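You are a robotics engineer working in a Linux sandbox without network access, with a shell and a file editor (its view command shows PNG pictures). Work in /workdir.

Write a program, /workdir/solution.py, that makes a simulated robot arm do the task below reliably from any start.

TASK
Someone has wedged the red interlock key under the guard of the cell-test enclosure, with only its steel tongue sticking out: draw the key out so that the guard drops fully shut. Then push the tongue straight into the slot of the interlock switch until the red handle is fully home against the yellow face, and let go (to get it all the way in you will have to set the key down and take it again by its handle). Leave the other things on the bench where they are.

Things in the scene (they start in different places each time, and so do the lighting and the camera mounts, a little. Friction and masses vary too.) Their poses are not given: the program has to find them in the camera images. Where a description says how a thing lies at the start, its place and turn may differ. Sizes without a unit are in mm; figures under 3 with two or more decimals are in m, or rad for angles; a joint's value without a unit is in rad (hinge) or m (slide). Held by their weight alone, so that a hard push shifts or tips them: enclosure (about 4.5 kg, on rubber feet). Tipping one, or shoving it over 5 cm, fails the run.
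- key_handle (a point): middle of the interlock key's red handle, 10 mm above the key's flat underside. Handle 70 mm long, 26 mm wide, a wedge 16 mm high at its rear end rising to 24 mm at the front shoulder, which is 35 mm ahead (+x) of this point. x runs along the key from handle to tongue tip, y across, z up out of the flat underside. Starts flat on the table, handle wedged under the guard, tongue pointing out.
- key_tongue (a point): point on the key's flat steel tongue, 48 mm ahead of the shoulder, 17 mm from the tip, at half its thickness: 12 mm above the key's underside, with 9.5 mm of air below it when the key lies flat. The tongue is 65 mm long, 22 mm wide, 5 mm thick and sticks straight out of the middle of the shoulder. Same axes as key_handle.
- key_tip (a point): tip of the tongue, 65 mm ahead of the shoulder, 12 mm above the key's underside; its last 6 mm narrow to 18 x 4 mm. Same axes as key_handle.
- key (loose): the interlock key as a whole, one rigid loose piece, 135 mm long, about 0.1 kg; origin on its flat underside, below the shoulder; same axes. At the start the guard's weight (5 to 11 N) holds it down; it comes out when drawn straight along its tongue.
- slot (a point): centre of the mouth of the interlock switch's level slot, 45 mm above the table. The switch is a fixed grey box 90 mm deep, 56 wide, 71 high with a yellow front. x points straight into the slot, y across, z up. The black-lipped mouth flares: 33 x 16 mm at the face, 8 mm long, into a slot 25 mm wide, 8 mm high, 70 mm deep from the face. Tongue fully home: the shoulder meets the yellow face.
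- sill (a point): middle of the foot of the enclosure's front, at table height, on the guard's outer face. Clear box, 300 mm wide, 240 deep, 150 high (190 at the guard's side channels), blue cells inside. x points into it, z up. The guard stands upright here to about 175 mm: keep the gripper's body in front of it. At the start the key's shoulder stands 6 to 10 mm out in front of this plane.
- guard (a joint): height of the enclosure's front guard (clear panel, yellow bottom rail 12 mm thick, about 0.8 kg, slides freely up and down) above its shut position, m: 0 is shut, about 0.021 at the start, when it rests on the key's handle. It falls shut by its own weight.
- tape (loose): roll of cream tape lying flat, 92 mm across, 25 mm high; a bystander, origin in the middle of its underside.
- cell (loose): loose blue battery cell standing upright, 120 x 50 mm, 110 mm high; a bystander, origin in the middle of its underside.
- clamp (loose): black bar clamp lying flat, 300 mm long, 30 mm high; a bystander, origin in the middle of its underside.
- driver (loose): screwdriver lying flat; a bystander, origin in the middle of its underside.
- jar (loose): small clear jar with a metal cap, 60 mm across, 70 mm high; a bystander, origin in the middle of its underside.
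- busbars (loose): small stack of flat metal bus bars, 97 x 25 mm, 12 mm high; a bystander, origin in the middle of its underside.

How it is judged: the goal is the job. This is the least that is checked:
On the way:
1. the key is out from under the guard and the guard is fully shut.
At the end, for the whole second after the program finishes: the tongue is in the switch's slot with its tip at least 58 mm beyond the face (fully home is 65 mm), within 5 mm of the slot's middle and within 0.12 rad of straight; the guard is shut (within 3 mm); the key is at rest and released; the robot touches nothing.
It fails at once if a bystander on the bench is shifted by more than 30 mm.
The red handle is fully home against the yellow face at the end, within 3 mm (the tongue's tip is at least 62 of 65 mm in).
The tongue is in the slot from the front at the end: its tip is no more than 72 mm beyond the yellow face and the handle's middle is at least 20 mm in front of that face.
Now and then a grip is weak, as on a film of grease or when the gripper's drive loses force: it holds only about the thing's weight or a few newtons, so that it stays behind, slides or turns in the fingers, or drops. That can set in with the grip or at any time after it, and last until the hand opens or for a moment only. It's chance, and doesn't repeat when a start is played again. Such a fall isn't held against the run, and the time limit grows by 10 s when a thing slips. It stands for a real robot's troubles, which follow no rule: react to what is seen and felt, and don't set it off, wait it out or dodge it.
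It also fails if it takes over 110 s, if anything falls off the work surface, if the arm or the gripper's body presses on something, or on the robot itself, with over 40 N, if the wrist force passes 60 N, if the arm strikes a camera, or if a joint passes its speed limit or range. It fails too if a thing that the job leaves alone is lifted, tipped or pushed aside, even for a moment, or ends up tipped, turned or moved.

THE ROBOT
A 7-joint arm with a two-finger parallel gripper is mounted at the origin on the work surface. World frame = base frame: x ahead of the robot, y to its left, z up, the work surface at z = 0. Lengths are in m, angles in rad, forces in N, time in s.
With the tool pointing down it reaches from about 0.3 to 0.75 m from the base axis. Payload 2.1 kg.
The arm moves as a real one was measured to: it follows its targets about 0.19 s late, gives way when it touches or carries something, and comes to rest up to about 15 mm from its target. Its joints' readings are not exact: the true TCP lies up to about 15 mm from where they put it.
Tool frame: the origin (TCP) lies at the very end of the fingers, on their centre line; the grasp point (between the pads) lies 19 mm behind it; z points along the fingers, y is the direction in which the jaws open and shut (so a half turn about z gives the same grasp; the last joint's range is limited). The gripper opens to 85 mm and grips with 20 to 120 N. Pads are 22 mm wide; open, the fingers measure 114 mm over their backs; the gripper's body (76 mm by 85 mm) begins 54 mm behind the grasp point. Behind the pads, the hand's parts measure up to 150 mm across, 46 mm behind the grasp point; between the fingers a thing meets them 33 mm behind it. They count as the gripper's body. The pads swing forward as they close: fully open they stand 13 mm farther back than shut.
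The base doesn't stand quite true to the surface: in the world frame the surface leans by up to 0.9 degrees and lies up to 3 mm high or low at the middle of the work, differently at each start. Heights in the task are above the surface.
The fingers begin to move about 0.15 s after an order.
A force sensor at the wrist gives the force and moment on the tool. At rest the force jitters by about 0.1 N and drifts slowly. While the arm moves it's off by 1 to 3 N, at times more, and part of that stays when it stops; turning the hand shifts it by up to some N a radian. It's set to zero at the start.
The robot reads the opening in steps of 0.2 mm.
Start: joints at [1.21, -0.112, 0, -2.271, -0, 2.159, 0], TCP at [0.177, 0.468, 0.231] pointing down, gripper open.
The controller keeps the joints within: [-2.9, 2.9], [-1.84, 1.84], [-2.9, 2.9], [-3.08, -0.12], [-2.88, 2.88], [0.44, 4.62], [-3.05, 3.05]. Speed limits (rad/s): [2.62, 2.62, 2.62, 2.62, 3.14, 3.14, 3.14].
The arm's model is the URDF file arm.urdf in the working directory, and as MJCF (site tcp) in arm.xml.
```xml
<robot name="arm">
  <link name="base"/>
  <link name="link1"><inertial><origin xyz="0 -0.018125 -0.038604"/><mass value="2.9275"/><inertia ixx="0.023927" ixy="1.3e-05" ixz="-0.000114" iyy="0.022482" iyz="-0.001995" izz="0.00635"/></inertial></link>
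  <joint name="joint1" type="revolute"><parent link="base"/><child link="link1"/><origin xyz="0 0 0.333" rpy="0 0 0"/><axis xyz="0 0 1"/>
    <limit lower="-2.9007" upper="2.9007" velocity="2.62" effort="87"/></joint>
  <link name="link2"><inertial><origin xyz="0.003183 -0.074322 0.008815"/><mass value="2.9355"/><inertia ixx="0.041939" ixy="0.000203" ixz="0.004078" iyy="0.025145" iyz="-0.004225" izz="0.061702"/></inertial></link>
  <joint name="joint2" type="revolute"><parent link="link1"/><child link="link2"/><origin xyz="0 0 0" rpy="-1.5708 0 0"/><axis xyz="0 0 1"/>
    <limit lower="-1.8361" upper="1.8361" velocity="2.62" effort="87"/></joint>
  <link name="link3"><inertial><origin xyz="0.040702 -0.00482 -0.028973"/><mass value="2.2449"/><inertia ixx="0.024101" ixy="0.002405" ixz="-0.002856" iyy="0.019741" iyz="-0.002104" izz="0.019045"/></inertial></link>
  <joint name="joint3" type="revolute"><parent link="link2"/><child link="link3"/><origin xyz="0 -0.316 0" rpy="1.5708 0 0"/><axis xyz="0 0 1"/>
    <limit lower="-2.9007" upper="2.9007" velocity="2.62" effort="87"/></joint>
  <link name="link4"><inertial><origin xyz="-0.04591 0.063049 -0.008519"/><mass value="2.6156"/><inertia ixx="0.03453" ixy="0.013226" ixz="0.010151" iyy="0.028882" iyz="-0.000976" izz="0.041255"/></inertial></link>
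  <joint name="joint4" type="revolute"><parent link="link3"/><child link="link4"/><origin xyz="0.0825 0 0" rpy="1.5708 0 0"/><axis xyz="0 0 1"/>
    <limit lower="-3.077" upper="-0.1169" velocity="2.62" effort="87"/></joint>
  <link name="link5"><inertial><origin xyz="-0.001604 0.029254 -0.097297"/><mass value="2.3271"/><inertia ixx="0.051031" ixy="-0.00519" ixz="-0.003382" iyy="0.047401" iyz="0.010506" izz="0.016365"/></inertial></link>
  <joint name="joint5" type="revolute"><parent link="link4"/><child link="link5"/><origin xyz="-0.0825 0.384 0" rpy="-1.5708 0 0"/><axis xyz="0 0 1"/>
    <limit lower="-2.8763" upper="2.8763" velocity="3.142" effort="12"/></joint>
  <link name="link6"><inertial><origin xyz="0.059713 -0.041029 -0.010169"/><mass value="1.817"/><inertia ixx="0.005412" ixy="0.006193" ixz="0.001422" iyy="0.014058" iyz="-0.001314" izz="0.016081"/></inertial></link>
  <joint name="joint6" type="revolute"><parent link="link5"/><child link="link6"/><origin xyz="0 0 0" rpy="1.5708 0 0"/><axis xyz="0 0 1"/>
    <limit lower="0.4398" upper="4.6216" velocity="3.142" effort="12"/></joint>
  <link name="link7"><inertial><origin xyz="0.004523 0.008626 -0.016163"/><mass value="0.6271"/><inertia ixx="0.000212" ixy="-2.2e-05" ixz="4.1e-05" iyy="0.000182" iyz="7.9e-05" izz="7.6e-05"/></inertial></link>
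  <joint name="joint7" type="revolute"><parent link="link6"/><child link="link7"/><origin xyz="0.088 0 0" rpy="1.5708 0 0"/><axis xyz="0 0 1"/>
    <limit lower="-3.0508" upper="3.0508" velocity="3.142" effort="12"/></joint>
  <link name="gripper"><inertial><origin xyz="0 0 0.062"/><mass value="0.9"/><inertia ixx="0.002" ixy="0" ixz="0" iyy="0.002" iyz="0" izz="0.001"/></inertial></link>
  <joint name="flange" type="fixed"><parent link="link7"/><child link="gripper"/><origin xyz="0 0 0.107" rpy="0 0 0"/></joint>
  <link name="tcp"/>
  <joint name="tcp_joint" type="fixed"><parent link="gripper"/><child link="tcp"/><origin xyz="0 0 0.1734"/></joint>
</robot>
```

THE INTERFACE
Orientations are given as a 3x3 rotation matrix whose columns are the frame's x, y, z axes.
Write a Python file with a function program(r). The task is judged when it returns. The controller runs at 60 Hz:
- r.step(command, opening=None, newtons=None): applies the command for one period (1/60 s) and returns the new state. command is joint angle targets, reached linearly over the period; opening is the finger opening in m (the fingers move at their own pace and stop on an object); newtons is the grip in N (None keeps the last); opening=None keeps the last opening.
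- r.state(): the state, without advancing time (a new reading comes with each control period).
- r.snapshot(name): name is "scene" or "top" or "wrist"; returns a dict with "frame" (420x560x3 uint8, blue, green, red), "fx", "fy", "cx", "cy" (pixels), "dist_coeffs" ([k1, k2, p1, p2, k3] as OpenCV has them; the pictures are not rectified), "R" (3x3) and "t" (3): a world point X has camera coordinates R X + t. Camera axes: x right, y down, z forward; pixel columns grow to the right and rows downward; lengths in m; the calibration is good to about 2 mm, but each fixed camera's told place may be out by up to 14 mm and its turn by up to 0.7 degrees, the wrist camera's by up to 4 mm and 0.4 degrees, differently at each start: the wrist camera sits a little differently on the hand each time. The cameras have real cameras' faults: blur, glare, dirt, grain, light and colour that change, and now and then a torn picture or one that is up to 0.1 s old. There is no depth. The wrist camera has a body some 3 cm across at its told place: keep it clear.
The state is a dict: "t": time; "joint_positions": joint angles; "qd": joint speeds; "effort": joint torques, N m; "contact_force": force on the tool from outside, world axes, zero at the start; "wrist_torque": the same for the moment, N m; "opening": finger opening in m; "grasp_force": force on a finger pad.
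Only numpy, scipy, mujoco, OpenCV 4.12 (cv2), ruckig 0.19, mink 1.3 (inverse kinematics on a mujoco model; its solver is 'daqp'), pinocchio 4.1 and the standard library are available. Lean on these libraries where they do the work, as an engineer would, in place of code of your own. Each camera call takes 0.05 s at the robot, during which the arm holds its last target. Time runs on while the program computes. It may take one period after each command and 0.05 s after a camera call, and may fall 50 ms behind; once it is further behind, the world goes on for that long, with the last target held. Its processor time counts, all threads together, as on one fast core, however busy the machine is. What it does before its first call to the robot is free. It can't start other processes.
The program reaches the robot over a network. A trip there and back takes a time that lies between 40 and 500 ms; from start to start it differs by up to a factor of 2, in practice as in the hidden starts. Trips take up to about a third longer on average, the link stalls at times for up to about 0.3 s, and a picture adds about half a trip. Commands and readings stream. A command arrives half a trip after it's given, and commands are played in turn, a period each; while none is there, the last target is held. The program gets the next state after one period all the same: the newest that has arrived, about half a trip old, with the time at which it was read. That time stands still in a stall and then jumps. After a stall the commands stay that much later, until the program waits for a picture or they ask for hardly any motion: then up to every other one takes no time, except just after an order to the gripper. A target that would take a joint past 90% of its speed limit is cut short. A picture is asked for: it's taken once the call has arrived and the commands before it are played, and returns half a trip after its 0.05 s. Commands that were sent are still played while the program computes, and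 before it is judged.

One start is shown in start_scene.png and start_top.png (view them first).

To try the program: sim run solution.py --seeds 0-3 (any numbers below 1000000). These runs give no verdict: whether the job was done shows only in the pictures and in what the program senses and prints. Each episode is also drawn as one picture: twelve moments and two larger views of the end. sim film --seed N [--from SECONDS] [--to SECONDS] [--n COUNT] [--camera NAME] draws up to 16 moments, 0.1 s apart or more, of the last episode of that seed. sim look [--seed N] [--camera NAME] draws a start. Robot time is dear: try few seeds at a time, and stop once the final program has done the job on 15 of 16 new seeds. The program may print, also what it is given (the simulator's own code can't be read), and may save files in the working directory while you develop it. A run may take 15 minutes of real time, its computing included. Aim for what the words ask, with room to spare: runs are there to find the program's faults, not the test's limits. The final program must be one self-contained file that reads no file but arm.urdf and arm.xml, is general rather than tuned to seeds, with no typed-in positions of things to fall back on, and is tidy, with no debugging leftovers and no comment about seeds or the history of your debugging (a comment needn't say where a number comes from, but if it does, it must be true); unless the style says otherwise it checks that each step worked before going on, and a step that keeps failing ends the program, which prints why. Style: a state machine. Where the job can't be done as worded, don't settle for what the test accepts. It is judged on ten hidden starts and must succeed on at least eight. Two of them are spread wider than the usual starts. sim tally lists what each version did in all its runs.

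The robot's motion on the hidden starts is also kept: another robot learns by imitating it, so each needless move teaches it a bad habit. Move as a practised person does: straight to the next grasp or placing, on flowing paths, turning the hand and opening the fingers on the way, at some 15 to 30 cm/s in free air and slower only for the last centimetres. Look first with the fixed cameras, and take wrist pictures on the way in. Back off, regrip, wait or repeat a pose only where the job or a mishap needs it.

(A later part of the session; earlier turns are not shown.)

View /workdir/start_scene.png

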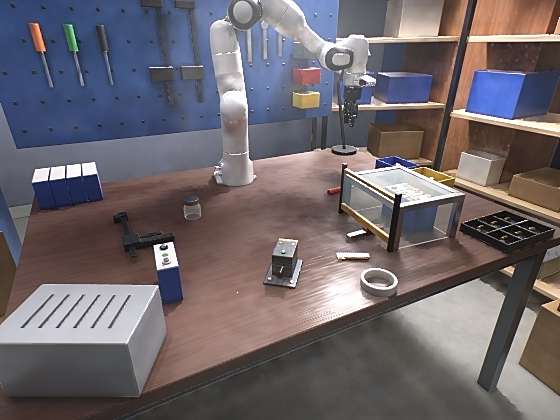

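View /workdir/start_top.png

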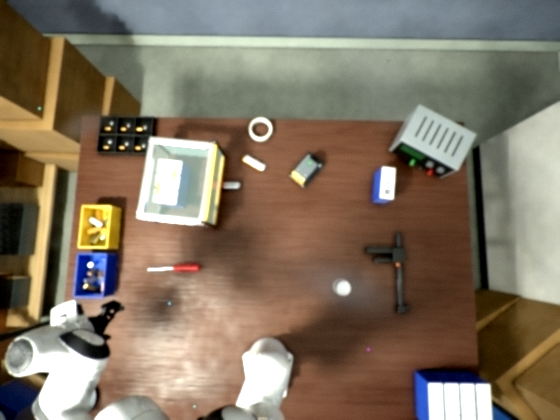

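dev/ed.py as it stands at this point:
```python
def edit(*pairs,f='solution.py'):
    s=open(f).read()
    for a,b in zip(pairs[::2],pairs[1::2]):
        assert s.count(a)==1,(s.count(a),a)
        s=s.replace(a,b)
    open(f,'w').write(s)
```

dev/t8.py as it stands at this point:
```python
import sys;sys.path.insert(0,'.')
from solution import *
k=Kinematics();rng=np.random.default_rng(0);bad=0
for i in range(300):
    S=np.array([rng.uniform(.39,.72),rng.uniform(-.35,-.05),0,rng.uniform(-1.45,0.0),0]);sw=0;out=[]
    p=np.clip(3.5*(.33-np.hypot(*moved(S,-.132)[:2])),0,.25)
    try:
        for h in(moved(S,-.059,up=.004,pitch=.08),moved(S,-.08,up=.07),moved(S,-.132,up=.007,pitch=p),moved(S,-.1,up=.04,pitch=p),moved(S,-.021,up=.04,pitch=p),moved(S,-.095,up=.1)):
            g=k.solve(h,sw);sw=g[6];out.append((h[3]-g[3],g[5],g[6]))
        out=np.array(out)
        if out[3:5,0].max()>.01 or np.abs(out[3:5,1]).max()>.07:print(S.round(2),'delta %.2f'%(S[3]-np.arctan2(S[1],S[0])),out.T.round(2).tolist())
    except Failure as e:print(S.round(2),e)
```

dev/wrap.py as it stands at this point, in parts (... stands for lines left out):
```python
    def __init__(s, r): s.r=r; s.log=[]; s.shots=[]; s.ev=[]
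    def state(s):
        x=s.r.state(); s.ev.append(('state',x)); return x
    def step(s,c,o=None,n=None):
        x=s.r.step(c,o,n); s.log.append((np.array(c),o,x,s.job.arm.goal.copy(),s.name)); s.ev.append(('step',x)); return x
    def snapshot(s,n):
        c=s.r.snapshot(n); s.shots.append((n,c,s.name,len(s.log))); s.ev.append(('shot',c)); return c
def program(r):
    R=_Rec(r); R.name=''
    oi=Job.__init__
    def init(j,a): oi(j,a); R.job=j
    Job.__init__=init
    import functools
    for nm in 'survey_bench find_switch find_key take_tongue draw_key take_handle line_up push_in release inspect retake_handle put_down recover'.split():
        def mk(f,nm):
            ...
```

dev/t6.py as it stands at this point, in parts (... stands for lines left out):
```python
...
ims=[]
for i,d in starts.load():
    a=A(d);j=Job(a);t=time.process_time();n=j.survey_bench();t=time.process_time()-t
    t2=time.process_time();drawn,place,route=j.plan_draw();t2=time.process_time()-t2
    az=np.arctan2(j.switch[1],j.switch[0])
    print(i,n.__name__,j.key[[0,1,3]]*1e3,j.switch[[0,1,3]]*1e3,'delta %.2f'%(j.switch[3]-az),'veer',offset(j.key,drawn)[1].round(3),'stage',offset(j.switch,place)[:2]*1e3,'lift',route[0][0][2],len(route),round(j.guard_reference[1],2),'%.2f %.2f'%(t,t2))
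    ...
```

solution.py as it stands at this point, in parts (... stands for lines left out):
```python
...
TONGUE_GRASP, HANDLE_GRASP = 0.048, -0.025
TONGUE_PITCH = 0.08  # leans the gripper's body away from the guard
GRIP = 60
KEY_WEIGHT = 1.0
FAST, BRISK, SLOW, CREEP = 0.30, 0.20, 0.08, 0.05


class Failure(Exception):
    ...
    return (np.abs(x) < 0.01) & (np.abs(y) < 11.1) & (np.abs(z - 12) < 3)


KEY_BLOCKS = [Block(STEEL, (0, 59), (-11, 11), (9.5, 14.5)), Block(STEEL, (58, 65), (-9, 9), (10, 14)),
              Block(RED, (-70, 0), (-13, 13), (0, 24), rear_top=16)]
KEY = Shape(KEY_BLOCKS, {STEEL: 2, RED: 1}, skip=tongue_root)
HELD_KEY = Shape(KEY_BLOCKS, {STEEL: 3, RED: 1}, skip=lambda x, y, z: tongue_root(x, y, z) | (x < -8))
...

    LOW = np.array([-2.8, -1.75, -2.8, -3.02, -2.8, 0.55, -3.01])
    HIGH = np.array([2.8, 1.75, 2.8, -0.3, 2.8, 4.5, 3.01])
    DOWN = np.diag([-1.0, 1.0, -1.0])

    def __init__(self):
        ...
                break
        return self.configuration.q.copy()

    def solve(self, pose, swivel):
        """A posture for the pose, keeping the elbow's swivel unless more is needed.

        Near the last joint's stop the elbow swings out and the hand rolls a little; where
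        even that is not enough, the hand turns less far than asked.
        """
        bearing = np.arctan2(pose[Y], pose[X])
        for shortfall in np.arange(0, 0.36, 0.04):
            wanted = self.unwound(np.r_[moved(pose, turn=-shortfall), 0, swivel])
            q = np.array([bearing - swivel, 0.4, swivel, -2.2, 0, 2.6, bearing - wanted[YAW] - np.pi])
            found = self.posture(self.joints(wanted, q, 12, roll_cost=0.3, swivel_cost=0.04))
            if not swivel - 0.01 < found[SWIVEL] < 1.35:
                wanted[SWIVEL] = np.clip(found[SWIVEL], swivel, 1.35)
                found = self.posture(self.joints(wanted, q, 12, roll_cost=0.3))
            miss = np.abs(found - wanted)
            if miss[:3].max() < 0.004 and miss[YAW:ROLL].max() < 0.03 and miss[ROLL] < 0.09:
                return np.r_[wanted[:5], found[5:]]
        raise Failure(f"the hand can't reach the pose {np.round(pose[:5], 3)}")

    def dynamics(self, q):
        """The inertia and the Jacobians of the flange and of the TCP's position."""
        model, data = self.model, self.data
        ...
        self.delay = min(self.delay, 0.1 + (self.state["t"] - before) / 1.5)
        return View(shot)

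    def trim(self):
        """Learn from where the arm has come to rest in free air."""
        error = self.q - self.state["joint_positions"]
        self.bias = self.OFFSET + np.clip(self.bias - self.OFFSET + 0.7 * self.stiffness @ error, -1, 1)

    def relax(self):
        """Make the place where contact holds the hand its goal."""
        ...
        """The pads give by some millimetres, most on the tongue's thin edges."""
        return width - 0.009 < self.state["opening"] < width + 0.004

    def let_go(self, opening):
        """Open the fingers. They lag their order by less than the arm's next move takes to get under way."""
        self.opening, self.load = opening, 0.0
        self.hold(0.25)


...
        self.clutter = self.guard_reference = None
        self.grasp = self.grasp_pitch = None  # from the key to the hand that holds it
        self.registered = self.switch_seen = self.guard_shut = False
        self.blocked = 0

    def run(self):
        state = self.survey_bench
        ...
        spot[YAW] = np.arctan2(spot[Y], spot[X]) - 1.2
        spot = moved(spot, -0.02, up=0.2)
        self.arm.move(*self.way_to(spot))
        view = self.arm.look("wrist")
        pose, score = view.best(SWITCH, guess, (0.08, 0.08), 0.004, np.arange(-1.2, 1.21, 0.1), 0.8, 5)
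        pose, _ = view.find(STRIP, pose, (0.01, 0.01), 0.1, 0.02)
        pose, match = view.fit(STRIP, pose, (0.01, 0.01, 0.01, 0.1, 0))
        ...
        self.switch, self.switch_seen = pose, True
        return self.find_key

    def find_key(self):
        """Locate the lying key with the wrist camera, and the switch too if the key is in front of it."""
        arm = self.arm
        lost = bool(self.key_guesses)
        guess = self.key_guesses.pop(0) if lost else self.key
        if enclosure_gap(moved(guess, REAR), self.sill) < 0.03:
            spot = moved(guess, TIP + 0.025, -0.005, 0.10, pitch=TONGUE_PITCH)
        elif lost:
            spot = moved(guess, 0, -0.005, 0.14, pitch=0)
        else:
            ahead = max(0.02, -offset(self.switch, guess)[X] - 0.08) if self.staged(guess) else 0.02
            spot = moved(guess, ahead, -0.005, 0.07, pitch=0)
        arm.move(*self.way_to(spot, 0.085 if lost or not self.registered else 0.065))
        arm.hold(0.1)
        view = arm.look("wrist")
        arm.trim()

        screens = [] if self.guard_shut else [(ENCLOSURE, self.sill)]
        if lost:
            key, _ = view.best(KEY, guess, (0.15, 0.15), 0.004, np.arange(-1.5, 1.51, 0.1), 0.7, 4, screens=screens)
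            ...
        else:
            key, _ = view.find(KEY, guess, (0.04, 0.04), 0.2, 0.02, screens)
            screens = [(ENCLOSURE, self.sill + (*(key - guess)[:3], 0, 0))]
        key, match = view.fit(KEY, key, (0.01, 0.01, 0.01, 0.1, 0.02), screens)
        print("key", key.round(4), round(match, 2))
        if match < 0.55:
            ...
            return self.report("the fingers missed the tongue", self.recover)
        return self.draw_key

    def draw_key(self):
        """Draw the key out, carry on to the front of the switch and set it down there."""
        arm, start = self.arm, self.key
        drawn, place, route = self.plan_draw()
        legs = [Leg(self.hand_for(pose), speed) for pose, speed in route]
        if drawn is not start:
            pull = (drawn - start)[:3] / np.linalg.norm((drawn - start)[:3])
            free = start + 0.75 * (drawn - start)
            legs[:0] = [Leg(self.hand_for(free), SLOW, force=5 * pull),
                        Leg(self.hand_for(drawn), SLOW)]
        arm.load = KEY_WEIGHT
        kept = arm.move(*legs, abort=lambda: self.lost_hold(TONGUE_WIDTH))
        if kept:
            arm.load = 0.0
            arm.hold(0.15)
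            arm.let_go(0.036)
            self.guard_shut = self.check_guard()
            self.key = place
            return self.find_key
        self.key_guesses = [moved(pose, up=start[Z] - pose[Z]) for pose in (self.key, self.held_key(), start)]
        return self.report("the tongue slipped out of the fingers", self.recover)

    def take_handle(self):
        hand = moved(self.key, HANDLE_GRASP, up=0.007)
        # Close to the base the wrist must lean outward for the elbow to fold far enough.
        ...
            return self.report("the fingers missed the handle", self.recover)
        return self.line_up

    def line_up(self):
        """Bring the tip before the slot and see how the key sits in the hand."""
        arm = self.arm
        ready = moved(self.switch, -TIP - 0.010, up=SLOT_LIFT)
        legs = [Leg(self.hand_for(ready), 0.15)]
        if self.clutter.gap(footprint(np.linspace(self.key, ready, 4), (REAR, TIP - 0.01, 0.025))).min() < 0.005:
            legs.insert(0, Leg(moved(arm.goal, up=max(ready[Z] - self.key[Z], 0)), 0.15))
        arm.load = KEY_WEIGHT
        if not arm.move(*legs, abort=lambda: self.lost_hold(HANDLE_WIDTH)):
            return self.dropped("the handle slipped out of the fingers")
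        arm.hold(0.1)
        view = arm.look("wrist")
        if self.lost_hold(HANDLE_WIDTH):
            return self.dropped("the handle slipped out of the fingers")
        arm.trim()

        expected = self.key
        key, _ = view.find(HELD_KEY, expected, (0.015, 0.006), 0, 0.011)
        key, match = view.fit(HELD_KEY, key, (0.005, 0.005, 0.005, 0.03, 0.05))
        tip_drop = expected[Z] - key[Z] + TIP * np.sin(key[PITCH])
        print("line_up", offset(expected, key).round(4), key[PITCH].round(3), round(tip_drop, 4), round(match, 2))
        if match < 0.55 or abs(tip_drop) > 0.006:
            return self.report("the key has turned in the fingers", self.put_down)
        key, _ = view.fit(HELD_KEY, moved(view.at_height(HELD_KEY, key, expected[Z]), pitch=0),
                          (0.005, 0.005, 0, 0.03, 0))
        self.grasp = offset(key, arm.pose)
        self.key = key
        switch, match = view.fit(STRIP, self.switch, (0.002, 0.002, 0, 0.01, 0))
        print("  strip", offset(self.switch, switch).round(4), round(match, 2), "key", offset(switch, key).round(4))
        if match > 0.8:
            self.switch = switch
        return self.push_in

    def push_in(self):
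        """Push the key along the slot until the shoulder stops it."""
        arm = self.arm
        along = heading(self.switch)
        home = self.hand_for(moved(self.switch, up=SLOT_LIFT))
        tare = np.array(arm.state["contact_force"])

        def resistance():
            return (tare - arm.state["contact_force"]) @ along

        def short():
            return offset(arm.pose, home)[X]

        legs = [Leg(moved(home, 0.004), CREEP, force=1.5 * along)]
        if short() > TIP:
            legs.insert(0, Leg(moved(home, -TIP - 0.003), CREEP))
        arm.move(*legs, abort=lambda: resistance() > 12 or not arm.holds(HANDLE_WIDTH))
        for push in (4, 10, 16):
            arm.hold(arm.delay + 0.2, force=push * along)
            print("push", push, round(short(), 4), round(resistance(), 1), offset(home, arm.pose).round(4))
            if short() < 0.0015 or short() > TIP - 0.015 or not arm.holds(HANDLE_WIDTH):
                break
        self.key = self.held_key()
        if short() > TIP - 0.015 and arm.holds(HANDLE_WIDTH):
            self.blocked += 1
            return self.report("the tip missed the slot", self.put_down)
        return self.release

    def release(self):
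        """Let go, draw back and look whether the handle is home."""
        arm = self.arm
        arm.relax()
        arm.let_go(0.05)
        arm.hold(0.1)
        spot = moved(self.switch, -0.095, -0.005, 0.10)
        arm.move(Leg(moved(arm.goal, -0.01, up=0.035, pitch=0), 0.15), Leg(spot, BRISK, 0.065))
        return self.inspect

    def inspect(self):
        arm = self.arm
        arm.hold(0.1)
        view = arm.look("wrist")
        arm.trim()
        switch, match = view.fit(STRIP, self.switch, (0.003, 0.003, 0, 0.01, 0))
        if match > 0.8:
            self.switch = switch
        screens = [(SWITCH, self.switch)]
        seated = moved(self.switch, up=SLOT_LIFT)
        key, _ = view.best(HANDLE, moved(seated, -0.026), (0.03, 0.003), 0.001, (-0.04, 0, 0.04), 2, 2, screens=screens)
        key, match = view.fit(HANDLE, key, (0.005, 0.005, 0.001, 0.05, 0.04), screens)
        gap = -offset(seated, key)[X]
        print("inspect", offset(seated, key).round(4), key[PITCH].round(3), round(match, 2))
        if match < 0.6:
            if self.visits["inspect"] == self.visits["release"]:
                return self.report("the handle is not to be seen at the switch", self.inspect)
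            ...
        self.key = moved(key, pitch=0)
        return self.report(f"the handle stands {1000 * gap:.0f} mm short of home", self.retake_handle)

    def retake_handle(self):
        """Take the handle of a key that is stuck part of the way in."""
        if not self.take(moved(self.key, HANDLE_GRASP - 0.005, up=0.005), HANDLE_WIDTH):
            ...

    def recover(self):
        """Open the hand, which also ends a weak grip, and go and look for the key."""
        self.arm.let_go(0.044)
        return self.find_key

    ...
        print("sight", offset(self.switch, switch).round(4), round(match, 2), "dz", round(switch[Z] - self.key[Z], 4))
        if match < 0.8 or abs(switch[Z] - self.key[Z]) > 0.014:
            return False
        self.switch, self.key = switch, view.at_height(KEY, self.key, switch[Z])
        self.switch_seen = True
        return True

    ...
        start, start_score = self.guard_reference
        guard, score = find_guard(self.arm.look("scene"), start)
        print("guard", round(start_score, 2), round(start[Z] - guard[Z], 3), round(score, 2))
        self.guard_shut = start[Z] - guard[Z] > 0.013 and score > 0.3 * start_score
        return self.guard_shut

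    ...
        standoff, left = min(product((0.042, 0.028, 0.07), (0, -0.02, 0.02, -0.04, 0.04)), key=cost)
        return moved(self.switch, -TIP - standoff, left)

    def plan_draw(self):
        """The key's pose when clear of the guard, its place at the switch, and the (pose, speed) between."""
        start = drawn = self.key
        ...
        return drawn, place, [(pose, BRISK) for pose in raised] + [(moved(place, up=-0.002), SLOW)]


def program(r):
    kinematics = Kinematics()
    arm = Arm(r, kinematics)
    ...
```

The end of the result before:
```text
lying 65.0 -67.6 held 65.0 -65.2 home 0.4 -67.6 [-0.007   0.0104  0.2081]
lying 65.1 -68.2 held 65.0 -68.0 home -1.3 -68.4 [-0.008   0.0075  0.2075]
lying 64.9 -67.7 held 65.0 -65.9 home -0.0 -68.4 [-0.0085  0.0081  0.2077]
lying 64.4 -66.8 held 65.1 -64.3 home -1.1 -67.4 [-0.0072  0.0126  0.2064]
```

```bash
cd /workdir; python - <<'E'
import sys;sys.path.insert(0,'dev')
from ed import edit
s=open('solution.py').read()
def between(a,b,new):
    global s
    i=s.index(a);j=s.index(b,i);s=s[:i]+new+s[j:]
between("    def solve(self, pose, swivel)","    def dynamics",'''    def solve(self, pose, swivel):
        """A posture for the pose, keeping the elbow's swivel unless more is needed.

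        Near the last joint's stop the elbow swings out and the hand rolls a little; where
        even that is not enough, the hand turns less far than asked.
        """
        bearing = np.arctan2(pose[Y], pose[X])
        for shortfall, least in product(np.arange(0, 0.8, 0.04), {swivel: 0, swivel / 2: 0}):
            wanted = self.unwound(np.r_[moved(pose, turn=-shortfall), 0, least])
            q = np.array([bearing - least, 0.4, least, -2.2, 0, 2.6, bearing - wanted[YAW] - np.pi])
            found = self.posture(self.joints(wanted, q, 20, roll_cost=0.3, swivel_cost=0.04))
            if not least - 0.01 < found[SWIVEL] < self.MAX_SWIVEL:
                wanted[SWIVEL] = np.clip(found[SWIVEL], least, self.MAX_SWIVEL)
                found = self.posture(self.joints(wanted, q, 20, roll_cost=0.3))
            miss = np.abs(found - wanted)
            if miss[:3].max() < 0.004 and miss[YAW:ROLL].max() < 0.03 and miss[ROLL] < 0.09:
                return np.r_[wanted[:5], found[5:]]
        raise Failure(f"the hand can't reach the pose {np.round(pose[:5], 3)}")

'''.replace("for shortfall, least in product(np.arange(0, 0.8, 0.04), {swivel: 0, swivel / 2: 0}):","for shortfall in np.arange(0, 0.8, 0.04):\n            least = swivel * max(1 - 2 * shortfall, 0)"))
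between("    def find_key(self)","        screens = [] if self.guard_shut",'''    def find_key(self):
        """Locate the lying key with the wrist camera, and the switch too if the key is in front of it."""
        lost = bool(self.key_guesses)
        guess = self.key_guesses.pop(0) if lost else self.key
        if not self.guard_shut and enclosure_gap(moved(guess, REAR), self.sill) < 0.02:
            spot = moved(guess, TIP + 0.025, -0.005, 0.10, pitch=TONGUE_PITCH)
        elif lost:
            spot = moved(guess, 0, -0.005, 0.14, pitch=0)
            spot[:3] -= heading(self.sill) * max(0.1 - enclosure_gap(spot, self.sill), 0)
        else:
            ahead = max(0.02, -offset(self.switch, guess)[X] - 0.08) if self.staged(guess) else 0.02
            spot = moved(guess, ahead, -0.005, 0.07, pitch=0)
        self.arm.move(*self.way_to(spot, 0.085 if lost or not self.registered else 0.065))
        view = self.arm.glance()

''')
between("    def draw_key(self)","    def take_handle",'''    def draw_key(self):
        """Draw the key out, carry on to the front of the switch and set it down there."""
        arm, start = self.arm, self.key
        drawn, legs = start, []
        if not self.guard_shut:
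            drawn = self.clear_of_guard(start)
            pull = (drawn - start)[:3] / np.linalg.norm((drawn - start)[:3])
            legs = [Leg(self.hand_for(start + 0.75 * (drawn - start)), SLOW, force=DRAG * pull),
                    Leg(self.hand_for(drawn), SLOW)]
        place = self.staging_place()
        legs += [Leg(self.hand_for(pose), BRISK) for pose in self.carrying_route(drawn, place)]
        legs += [Leg(self.hand_for(moved(place, up=-0.002)), 0.1)]
        arm.load = KEY_WEIGHT
        if not arm.move(*legs, abort=lambda: self.lost_hold(TONGUE_WIDTH)):
            self.key_guesses = [moved(pose, up=start[Z] - pose[Z]) for pose in (self.key, self.held_key(), start)]
            return self.report("the tongue slipped out of the fingers", self.recover)
        arm.let_go(0.036, wait=0.05)
        self.check_guard()
        self.key = place
        return self.find_key

''')
between("    def line_up(self)","    def retake_handle",'''    def line_up(self):
        """Bring the tip before the slot and see how the key sits in the hand."""
        arm = self.arm
        ready = moved(self.switch, -TIP - 0.010, up=SLOT_LIFT)
        legs = [Leg(self.hand_for(ready), 0.15)]
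        if self.clutter.gap(footprint(np.linspace(self.key, ready, 4), (REAR, TIP - 0.01, 0.025))).min() < 0.005:
            legs.insert(0, Leg(moved(arm.goal, up=max(ready[Z] - self.key[Z], 0)), 0.15))
        arm.load = KEY_WEIGHT
        arm.move(*legs, abort=lambda: self.lost_hold(HANDLE_WIDTH))
        for _ in range(2):  # a picture may be torn
            view = arm.holds(HANDLE_WIDTH) and arm.glance()
            if self.lost_hold(HANDLE_WIDTH):
                return self.dropped("the handle slipped out of the fingers")
            key, _ = view.find(HELD_KEY, self.key, (0.015, 0.006), 0, 0.011)
            key, match = view.fit(HELD_KEY, key, (0.005, 0.005, 0.005, 0.03, 0.05))
            tip_drop = self.key[Z] - key[Z] + TIP * np.sin(key[PITCH])
            print("line_up", offset(self.key, key).round(4), key[PITCH].round(3), round(tip_drop, 4), round(match, 2))
            if match > 0.6:
                break
        if match <= 0.6 or abs(tip_drop) > 0.0065:
            return self.report("the key has turned in the fingers", self.put_down)
        level = moved(view.at_height(HELD_KEY, key, self.key[Z]), pitch=0)
        self.key, _ = view.fit(HELD_KEY, level, (0.005, 0.005, 0, 0.03, 0))
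        self.grasp = offset(self.key, arm.pose)
        return self.push_in

    def push_in(self):
        """Push the key along the slot until the shoulder stops it."""
        arm = self.arm
        along = heading(self.switch)
        home = self.hand_for(moved(self.switch, up=SLOT_LIFT))
        tare = np.array(arm.state["contact_force"])

        def short():
            return offset(arm.pose, home)[X]

        def stopped():
            return (tare - arm.state["contact_force"]) @ along > 10 or not arm.holds(HANDLE_WIDTH)

        legs = [Leg(moved(home, 0.004), CREEP, force=1.5 * along)]
        if short() > TIP:
            legs.insert(0, Leg(moved(home, -TIP - 0.003), CREEP))
        arm.move(*legs, abort=stopped)
        if short() > TIP - 0.012 and arm.holds(HANDLE_WIDTH):
            return self.report("the tip missed the slot", self.put_down)
        for push in (4, 10, 16):
            arm.hold(arm.delay + 0.2, force=push * along)
            print("push", push, round(short(), 4), ((tare - arm.state["contact_force"]) @ along).round(1), offset(home, arm.pose).round(4))
            if short() < 0.0015 or not arm.holds(HANDLE_WIDTH):
                break
        return self.release

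    def release(self):
        """Let go and draw back to where the wrist camera looks down on the switch's face."""
        arm = self.arm
        arm.relax()
        arm.let_go(0.05, wait=0.35)
        arm.move(Leg(moved(arm.goal, -0.015, up=0.035), 0.15),
                 Leg(moved(self.switch, -0.095, -0.005, 0.09, pitch=arm.goal[PITCH]), BRISK, 0.065))
        return self.inspect

    def inspect(self):
        """Measure the gap between the handle and the switch's face."""
        for _ in range(2):  # a picture may be torn
            view = self.arm.glance()
            switch, match = view.fit(STRIP, self.switch, (0.003, 0.003, 0.003, 0.01, 0))
            if match > 0.8:
                self.switch = view.at_height(STRIP, switch, self.switch[Z])
            seated, screens = moved(self.switch, up=SLOT_LIFT), [(SWITCH, self.switch)]
            key, _ = view.best(HANDLE, moved(seated, -0.03), (0.036, 0.004), 0.001, (-0.04, 0, 0.04), 2, 2,
                               lifts=(0, -SLOT_LIFT), screens=screens)
            key, match = view.fit(HANDLE, key, (0.005, 0.005, 0.002, 0.05, 0.04), screens)
            ahead, _, up, _ = offset(seated, key)
            print("inspect", offset(seated, key).round(4), key[PITCH].round(3), round(match, 2))
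            if match > 0.55:
                break
        self.key = moved(key, pitch=0)
        if match <= 0.55 or up < -SLOT_LIFT / 2:
            self.key = moved(self.switch, -TIP)
            return self.dropped("the key is not in the slot")
        if ahead < -0.0018:
            return self.report(f"the handle stands {-1000 * ahead:.0f} mm short of home", self.retake_handle)
        print(f"{self.arm.state['t']:.1f} s: done, the guard is shut and the key is home")
        return None

''')
between("    def plan_draw(self)","def program",'''    def clear_of_guard(self, key):
        """The key drawn straight out along its tongue, or aslant if the fingers would hit something."""
        travel = max(offset(self.sill, moved(key, REAR))[X], 0) + 0.018

        def cost(veer):
            fingers = footprint(np.linspace(key, moved(key, travel, veer), 6)[2:], (0.036, TIP, 0.026))
            return abs(veer) + 8 * (lack(self.clutter.gap(fingers), 0.016) + lack(switch_gap(fingers, self.switch), 0.01))

        return moved(key, travel, min(np.arange(-4, 5) * 0.012, key=cost))

    def carrying_route(self, start, end):
        """Key poses on the way from start to end: low, so that a drop is harmless, but over or round what is there."""
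        first = moved(start, TONGUE_GRASP)
        last = moved(first, *offset(first, moved(end, TONGUE_GRASP)))
        chord = (last - first)[:2]
        length = np.linalg.norm(chord) + 1e-9

        def route(bulge):
            via = (first + last) / 2 + bulge / length * np.r_[-chord[Y], chord[X], 0, 0, 0]
            hands = np.vstack([np.linspace(first, via, 8), np.linspace(via, last, 8)])
            points = footprint([moved(hand, -TONGUE_GRASP) for hand in hands], (REAR, TIP, 0.013), (0.036, 0.06, 0.026))
            if switch_gap(points, self.switch).min() < 0.008:
                lift, slope = 0.095, 0
            elif self.clutter.gap(points).min() < 0.012:
                lift, slope = 0.045, 0
            else:
                lift, slope = 0.018, min(0.06 / length, 0.7)
            stops = [first + slope * (via - first), *([via] if bulge else []), last + slope / 2 * (via - last)]
            cost = abs(bulge) + 2 * lift + 20 * lack(enclosure_gap(points[2:], self.sill), 0.012)
            return cost, [moved(stop, -TONGUE_GRASP, up=lift) for stop in stops]

        return min(map(route, np.arange(-3, 4) * 0.03), key=lambda choice: choice[0])[1]


''')
open('solution.py','w').write(s)
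edit("KEY_WEIGHT = 1.0\n","KEY_WEIGHT = 1.0\nDRAG = 5.0  # typical friction on the wedged key\n",
"    DOWN = np.diag","    MAX_SWIVEL = 1.35\n    DOWN = np.diag",
"KEY_BLOCKS = [","# In pictures the handle's rear edge shows about 2 mm short of its full length.\nKEY_BLOCKS = [",
"Block(RED, (-70, 0)","Block(RED, (-68, 0)",
'''    def trim(self):
        """Learn from where the arm has come to rest in free air."""
        error = self.q - self.state["joint_positions"]
        self.bias = self.OFFSET + np.clip(self.bias - self.OFFSET + 0.7 * self.stiffness @ error, -1, 1)
''','''    def glance(self):
        """A wrist picture at rest in free air. Where the arm has come to rest corrects its later targets."""
        self.hold(0.1)
        view = self.look("wrist")
        error = self.q - self.state["joint_positions"]
        self.bias = self.OFFSET + np.clip(self.bias - self.OFFSET + 0.7 * self.stiffness @ error, -1, 1)
        return view
''',
'''    def let_go(self, opening):
        """Open the fingers. They lag their order by less than the arm's next move takes to get under way."""
        self.opening, self.load = opening, 0.0
        self.hold(0.25)''','''    def let_go(self, opening, wait):
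        self.opening, self.load = opening, 0.0
        self.hold(wait)''',
"self.arm.let_go(0.044)","self.arm.let_go(0.044, wait=0.3)",
'''        view = self.arm.look("wrist")
        pose, score''','''        view = self.arm.glance()
        pose, score''',
"key, match = view.fit(KEY, key, (0.01, 0.01, 0.01, 0.1, 0.02), screens)","key, match = view.fit(KEY, key, (0.01, 0.01, 0.01, 0.1, 0.1 if lost else 0.02), screens)",
"        self.blocked = 0\n","",
'''        return -0.12 < ahead < -0.004 and abs(left) < 0.06 and abs(turn) < 0.5 \\
            and enclosure_gap(moved(key, HANDLE_GRASP), self.sill) > 0.055''','''        return -0.12 < ahead < 0.02 and abs(left) < 0.065 and abs(turn) < 0.5''',
'''        self.switch, self.key = switch, view.at_height(KEY, self.key, switch[Z])
''','''        height = (switch[Z] + self.key[Z]) / 2
        self.switch, self.key = view.at_height(STRIP, switch, height), view.at_height(KEY, self.key, height)
''',
"start[Z] - guard[Z] > 0.013","start[Z] - guard[Z] > 0.011",
)
edit("    def step(s,c,o=None,n=None):\n        x=s.r.step(c,o,n); ",'''    def step(s,c,o=None,n=None):
        # injected fault: the fingers slacken for a while, the reading is kept plausible
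        s.n[s.name]+=1; slack=False
        for name,t0,dur,op in FAULT:
            if s.name==name and s.job.visits[name]==1 and s.n[name]==int(t0*60): s.until=len(s.log)+dur*60; s.op=op; s.held=s.log[-1][2]['opening']; print('FAULT',end=' ')
        if o: s.until=0
        if len(s.log)<s.until: o=s.op; s.mask=len(s.log)+50
        x=s.r.step(c,o,n)
        if len(s.log)<s.mask and s.job.arm.opening==0 and x['opening']>s.held: x=dict(x,opening=s.held)
        ''',"s.ev=[]","s.ev=[]; s.n=Counter(); s.until=s.mask=0",f='dev/wrap.py')
edit("drawn,place,route=j.plan_draw()","drawn=j.clear_of_guard(j.key);place=j.staging_place();route=[(p,0) for p in j.carrying_route(drawn,place)+[place]]",f='dev/t6.py')
E
cat > dev/go.sh <<'E'
#!/bin/bash
# go.sh seeds [fault]
f=dev/try_$RANDOM.py; (cat solution.py; echo "FAULT=${2:-[]}"; cat dev/wrap.py) > $f; sim run $f --seeds $1 | grep -v '^  printed'; rm $f
E
chmod +x dev/go.sh; python dev/t8.py; python dev/t6.py | awk '{ if ($0 !~ /veer -?0.0 stage \[-107. +-?0.\] lift 0.018 3 0.[6-9]|1.0 /) print}' | cut -c1-150
```

View /workdir/pics/z.png

```text
[ 0.4  -0.11  0.   -0.13  0.  ] delta 0.14 [[0.0, 0.16, 0.08, 0.16, 0.04, 0.28], [-0.07, -0.09, -0.09, -0.08, -0.09, -0.07], [0.26, 0.18, 0.15, 0.1, 0.5, 0.22]]
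[ 0.42 -0.16  0.   -0.11  0.  ] delta 0.26 [[0.0, 0.32, 0.08, 0.24, 0.0, 0.4], [-0.06, -0.07, -0.09, -0.08, -0.07, -0.06], [0.6, 0.21, 0.22, 0.12, 0.91, 0.18]]
[ 0.41 -0.2   0.   -0.37  0.  ] delta 0.08 [[0.0, 0.08, 0.0, 0.04, 0.0, 0.2], [-0.04, -0.09, -0.05, -0.08, -0.04, -0.07], [0.31, 0.26, 0.29, 0.27, 0.53, 0.32]]
[ 0.44 -0.26  0.   -0.41  0.  ] delta 0.12 [[0.0, 0.12, 0.0, 0.0, 0.0, 0.2], [-0.03, -0.07, -0.04, -0.07, 0.0, -0.08], [0.39, 0.3, 0.51, 0.79, 0.79, 0.47]]
[ 0.45 -0.17  0.   -0.06  0.  ] delta 0.31 [[0.0, 0.36, 0.12, 0.28, 0.0, 0.4], [-0.05, -0.07, -0.08, -0.09, -0.04, -0.08], [0.7, 0.2, 0.41, 0.18, 0.97, 0.19]]
[ 0.41 -0.12  0.   -0.26  0.  ] delta 0.02 [[0.0, 0.04, 0.0, 0.0, 0.0, 0.12], [-0.04, -0.07, -0.06, -0.08, -0.05, -0.09], [0.2, 0.18, 0.18, 0.18, 0.41, 0.31]]
[ 0.42 -0.25  0.   -0.11  0.  ] delta 0.44 [[0.0, 0.48, 0.0, 0.04, 0.0, 0.52], [-0.04, -0.08, -0.05, -0.08, 0.0, -0.08], [0.91, 0.04, 1.13, 1.36, 1.35, -0.0]]
1 find_key [  645.   128. -1394.] [ 570.  -99. -951.] delta -0.78 veer -0.012 stage [-107.    0.] lift 0.018 3 0.84 1.05 0.04
4 find_key [  544.    98. -1751.] [ 677.  -80. -868.] delta -0.75 veer -0.0 stage [-93. -20.] lift 0.018 3 0.86 0.90 0.03
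0.0 s: the fixed cameras leave the switch in doubt
106 find_key [  594.   140. -1553.] [ 469. -139. -250.] delta 0.04 veer 0.0 stage [-107.    0.] lift 0.018 4 0.85 0.97 0.03
112 find_key [  469.   241. -1777.] [ 642. -296. -234.] delta 0.20 veer 0.048 stage [-107.   -0.] lift 0.018 3 0.81 1.26 0.03
116 find_key [  672.   188. -1338.] [ 646. -224. -186.] delta 0.15 veer -0.012 stage [-107.   -0.] lift 0.018 3 0.92 1.16 0.03
121 find_key [  594.    80. -1529.] [ 406.  -84. -214.] delta -0.01 veer -0.0 stage [-93.  40.] lift 0.095 3 0.9 1.14 0.03
128 find_key [  704.    81. -1600.] [ 627. -156. -394.] delta -0.15 veer -0.048 stage [-107.    0.] lift 0.018 3 0.95 1.18 0.04
138 find_key [  615.   214. -1384.] [  685.  -201. -1109.] delta -0.82 veer -0.0 stage [-107.  -20.] lift 0.018 4 0.91 1.28 0.04
148 find_key [  464.   211. -1471.] [ 448. -239. -173.] delta 0.32 veer 0.0 stage [-93.  -0.] lift 0.018 3 0.99 1.29 0.03
149 find_key [  528.   233. -1488.] [ 601. -273. -275.] delta 0.15 veer -0.0 stage [-107.   -0.] lift 0.045 3 0.96 1.31 0.04
155 find_key [  530.   256. -1514.] [  611.  -217. -1220.] delta -0.88 veer -0.0 stage [-107.   20.] lift 0.018 3 0.99 1.29 0.03
```

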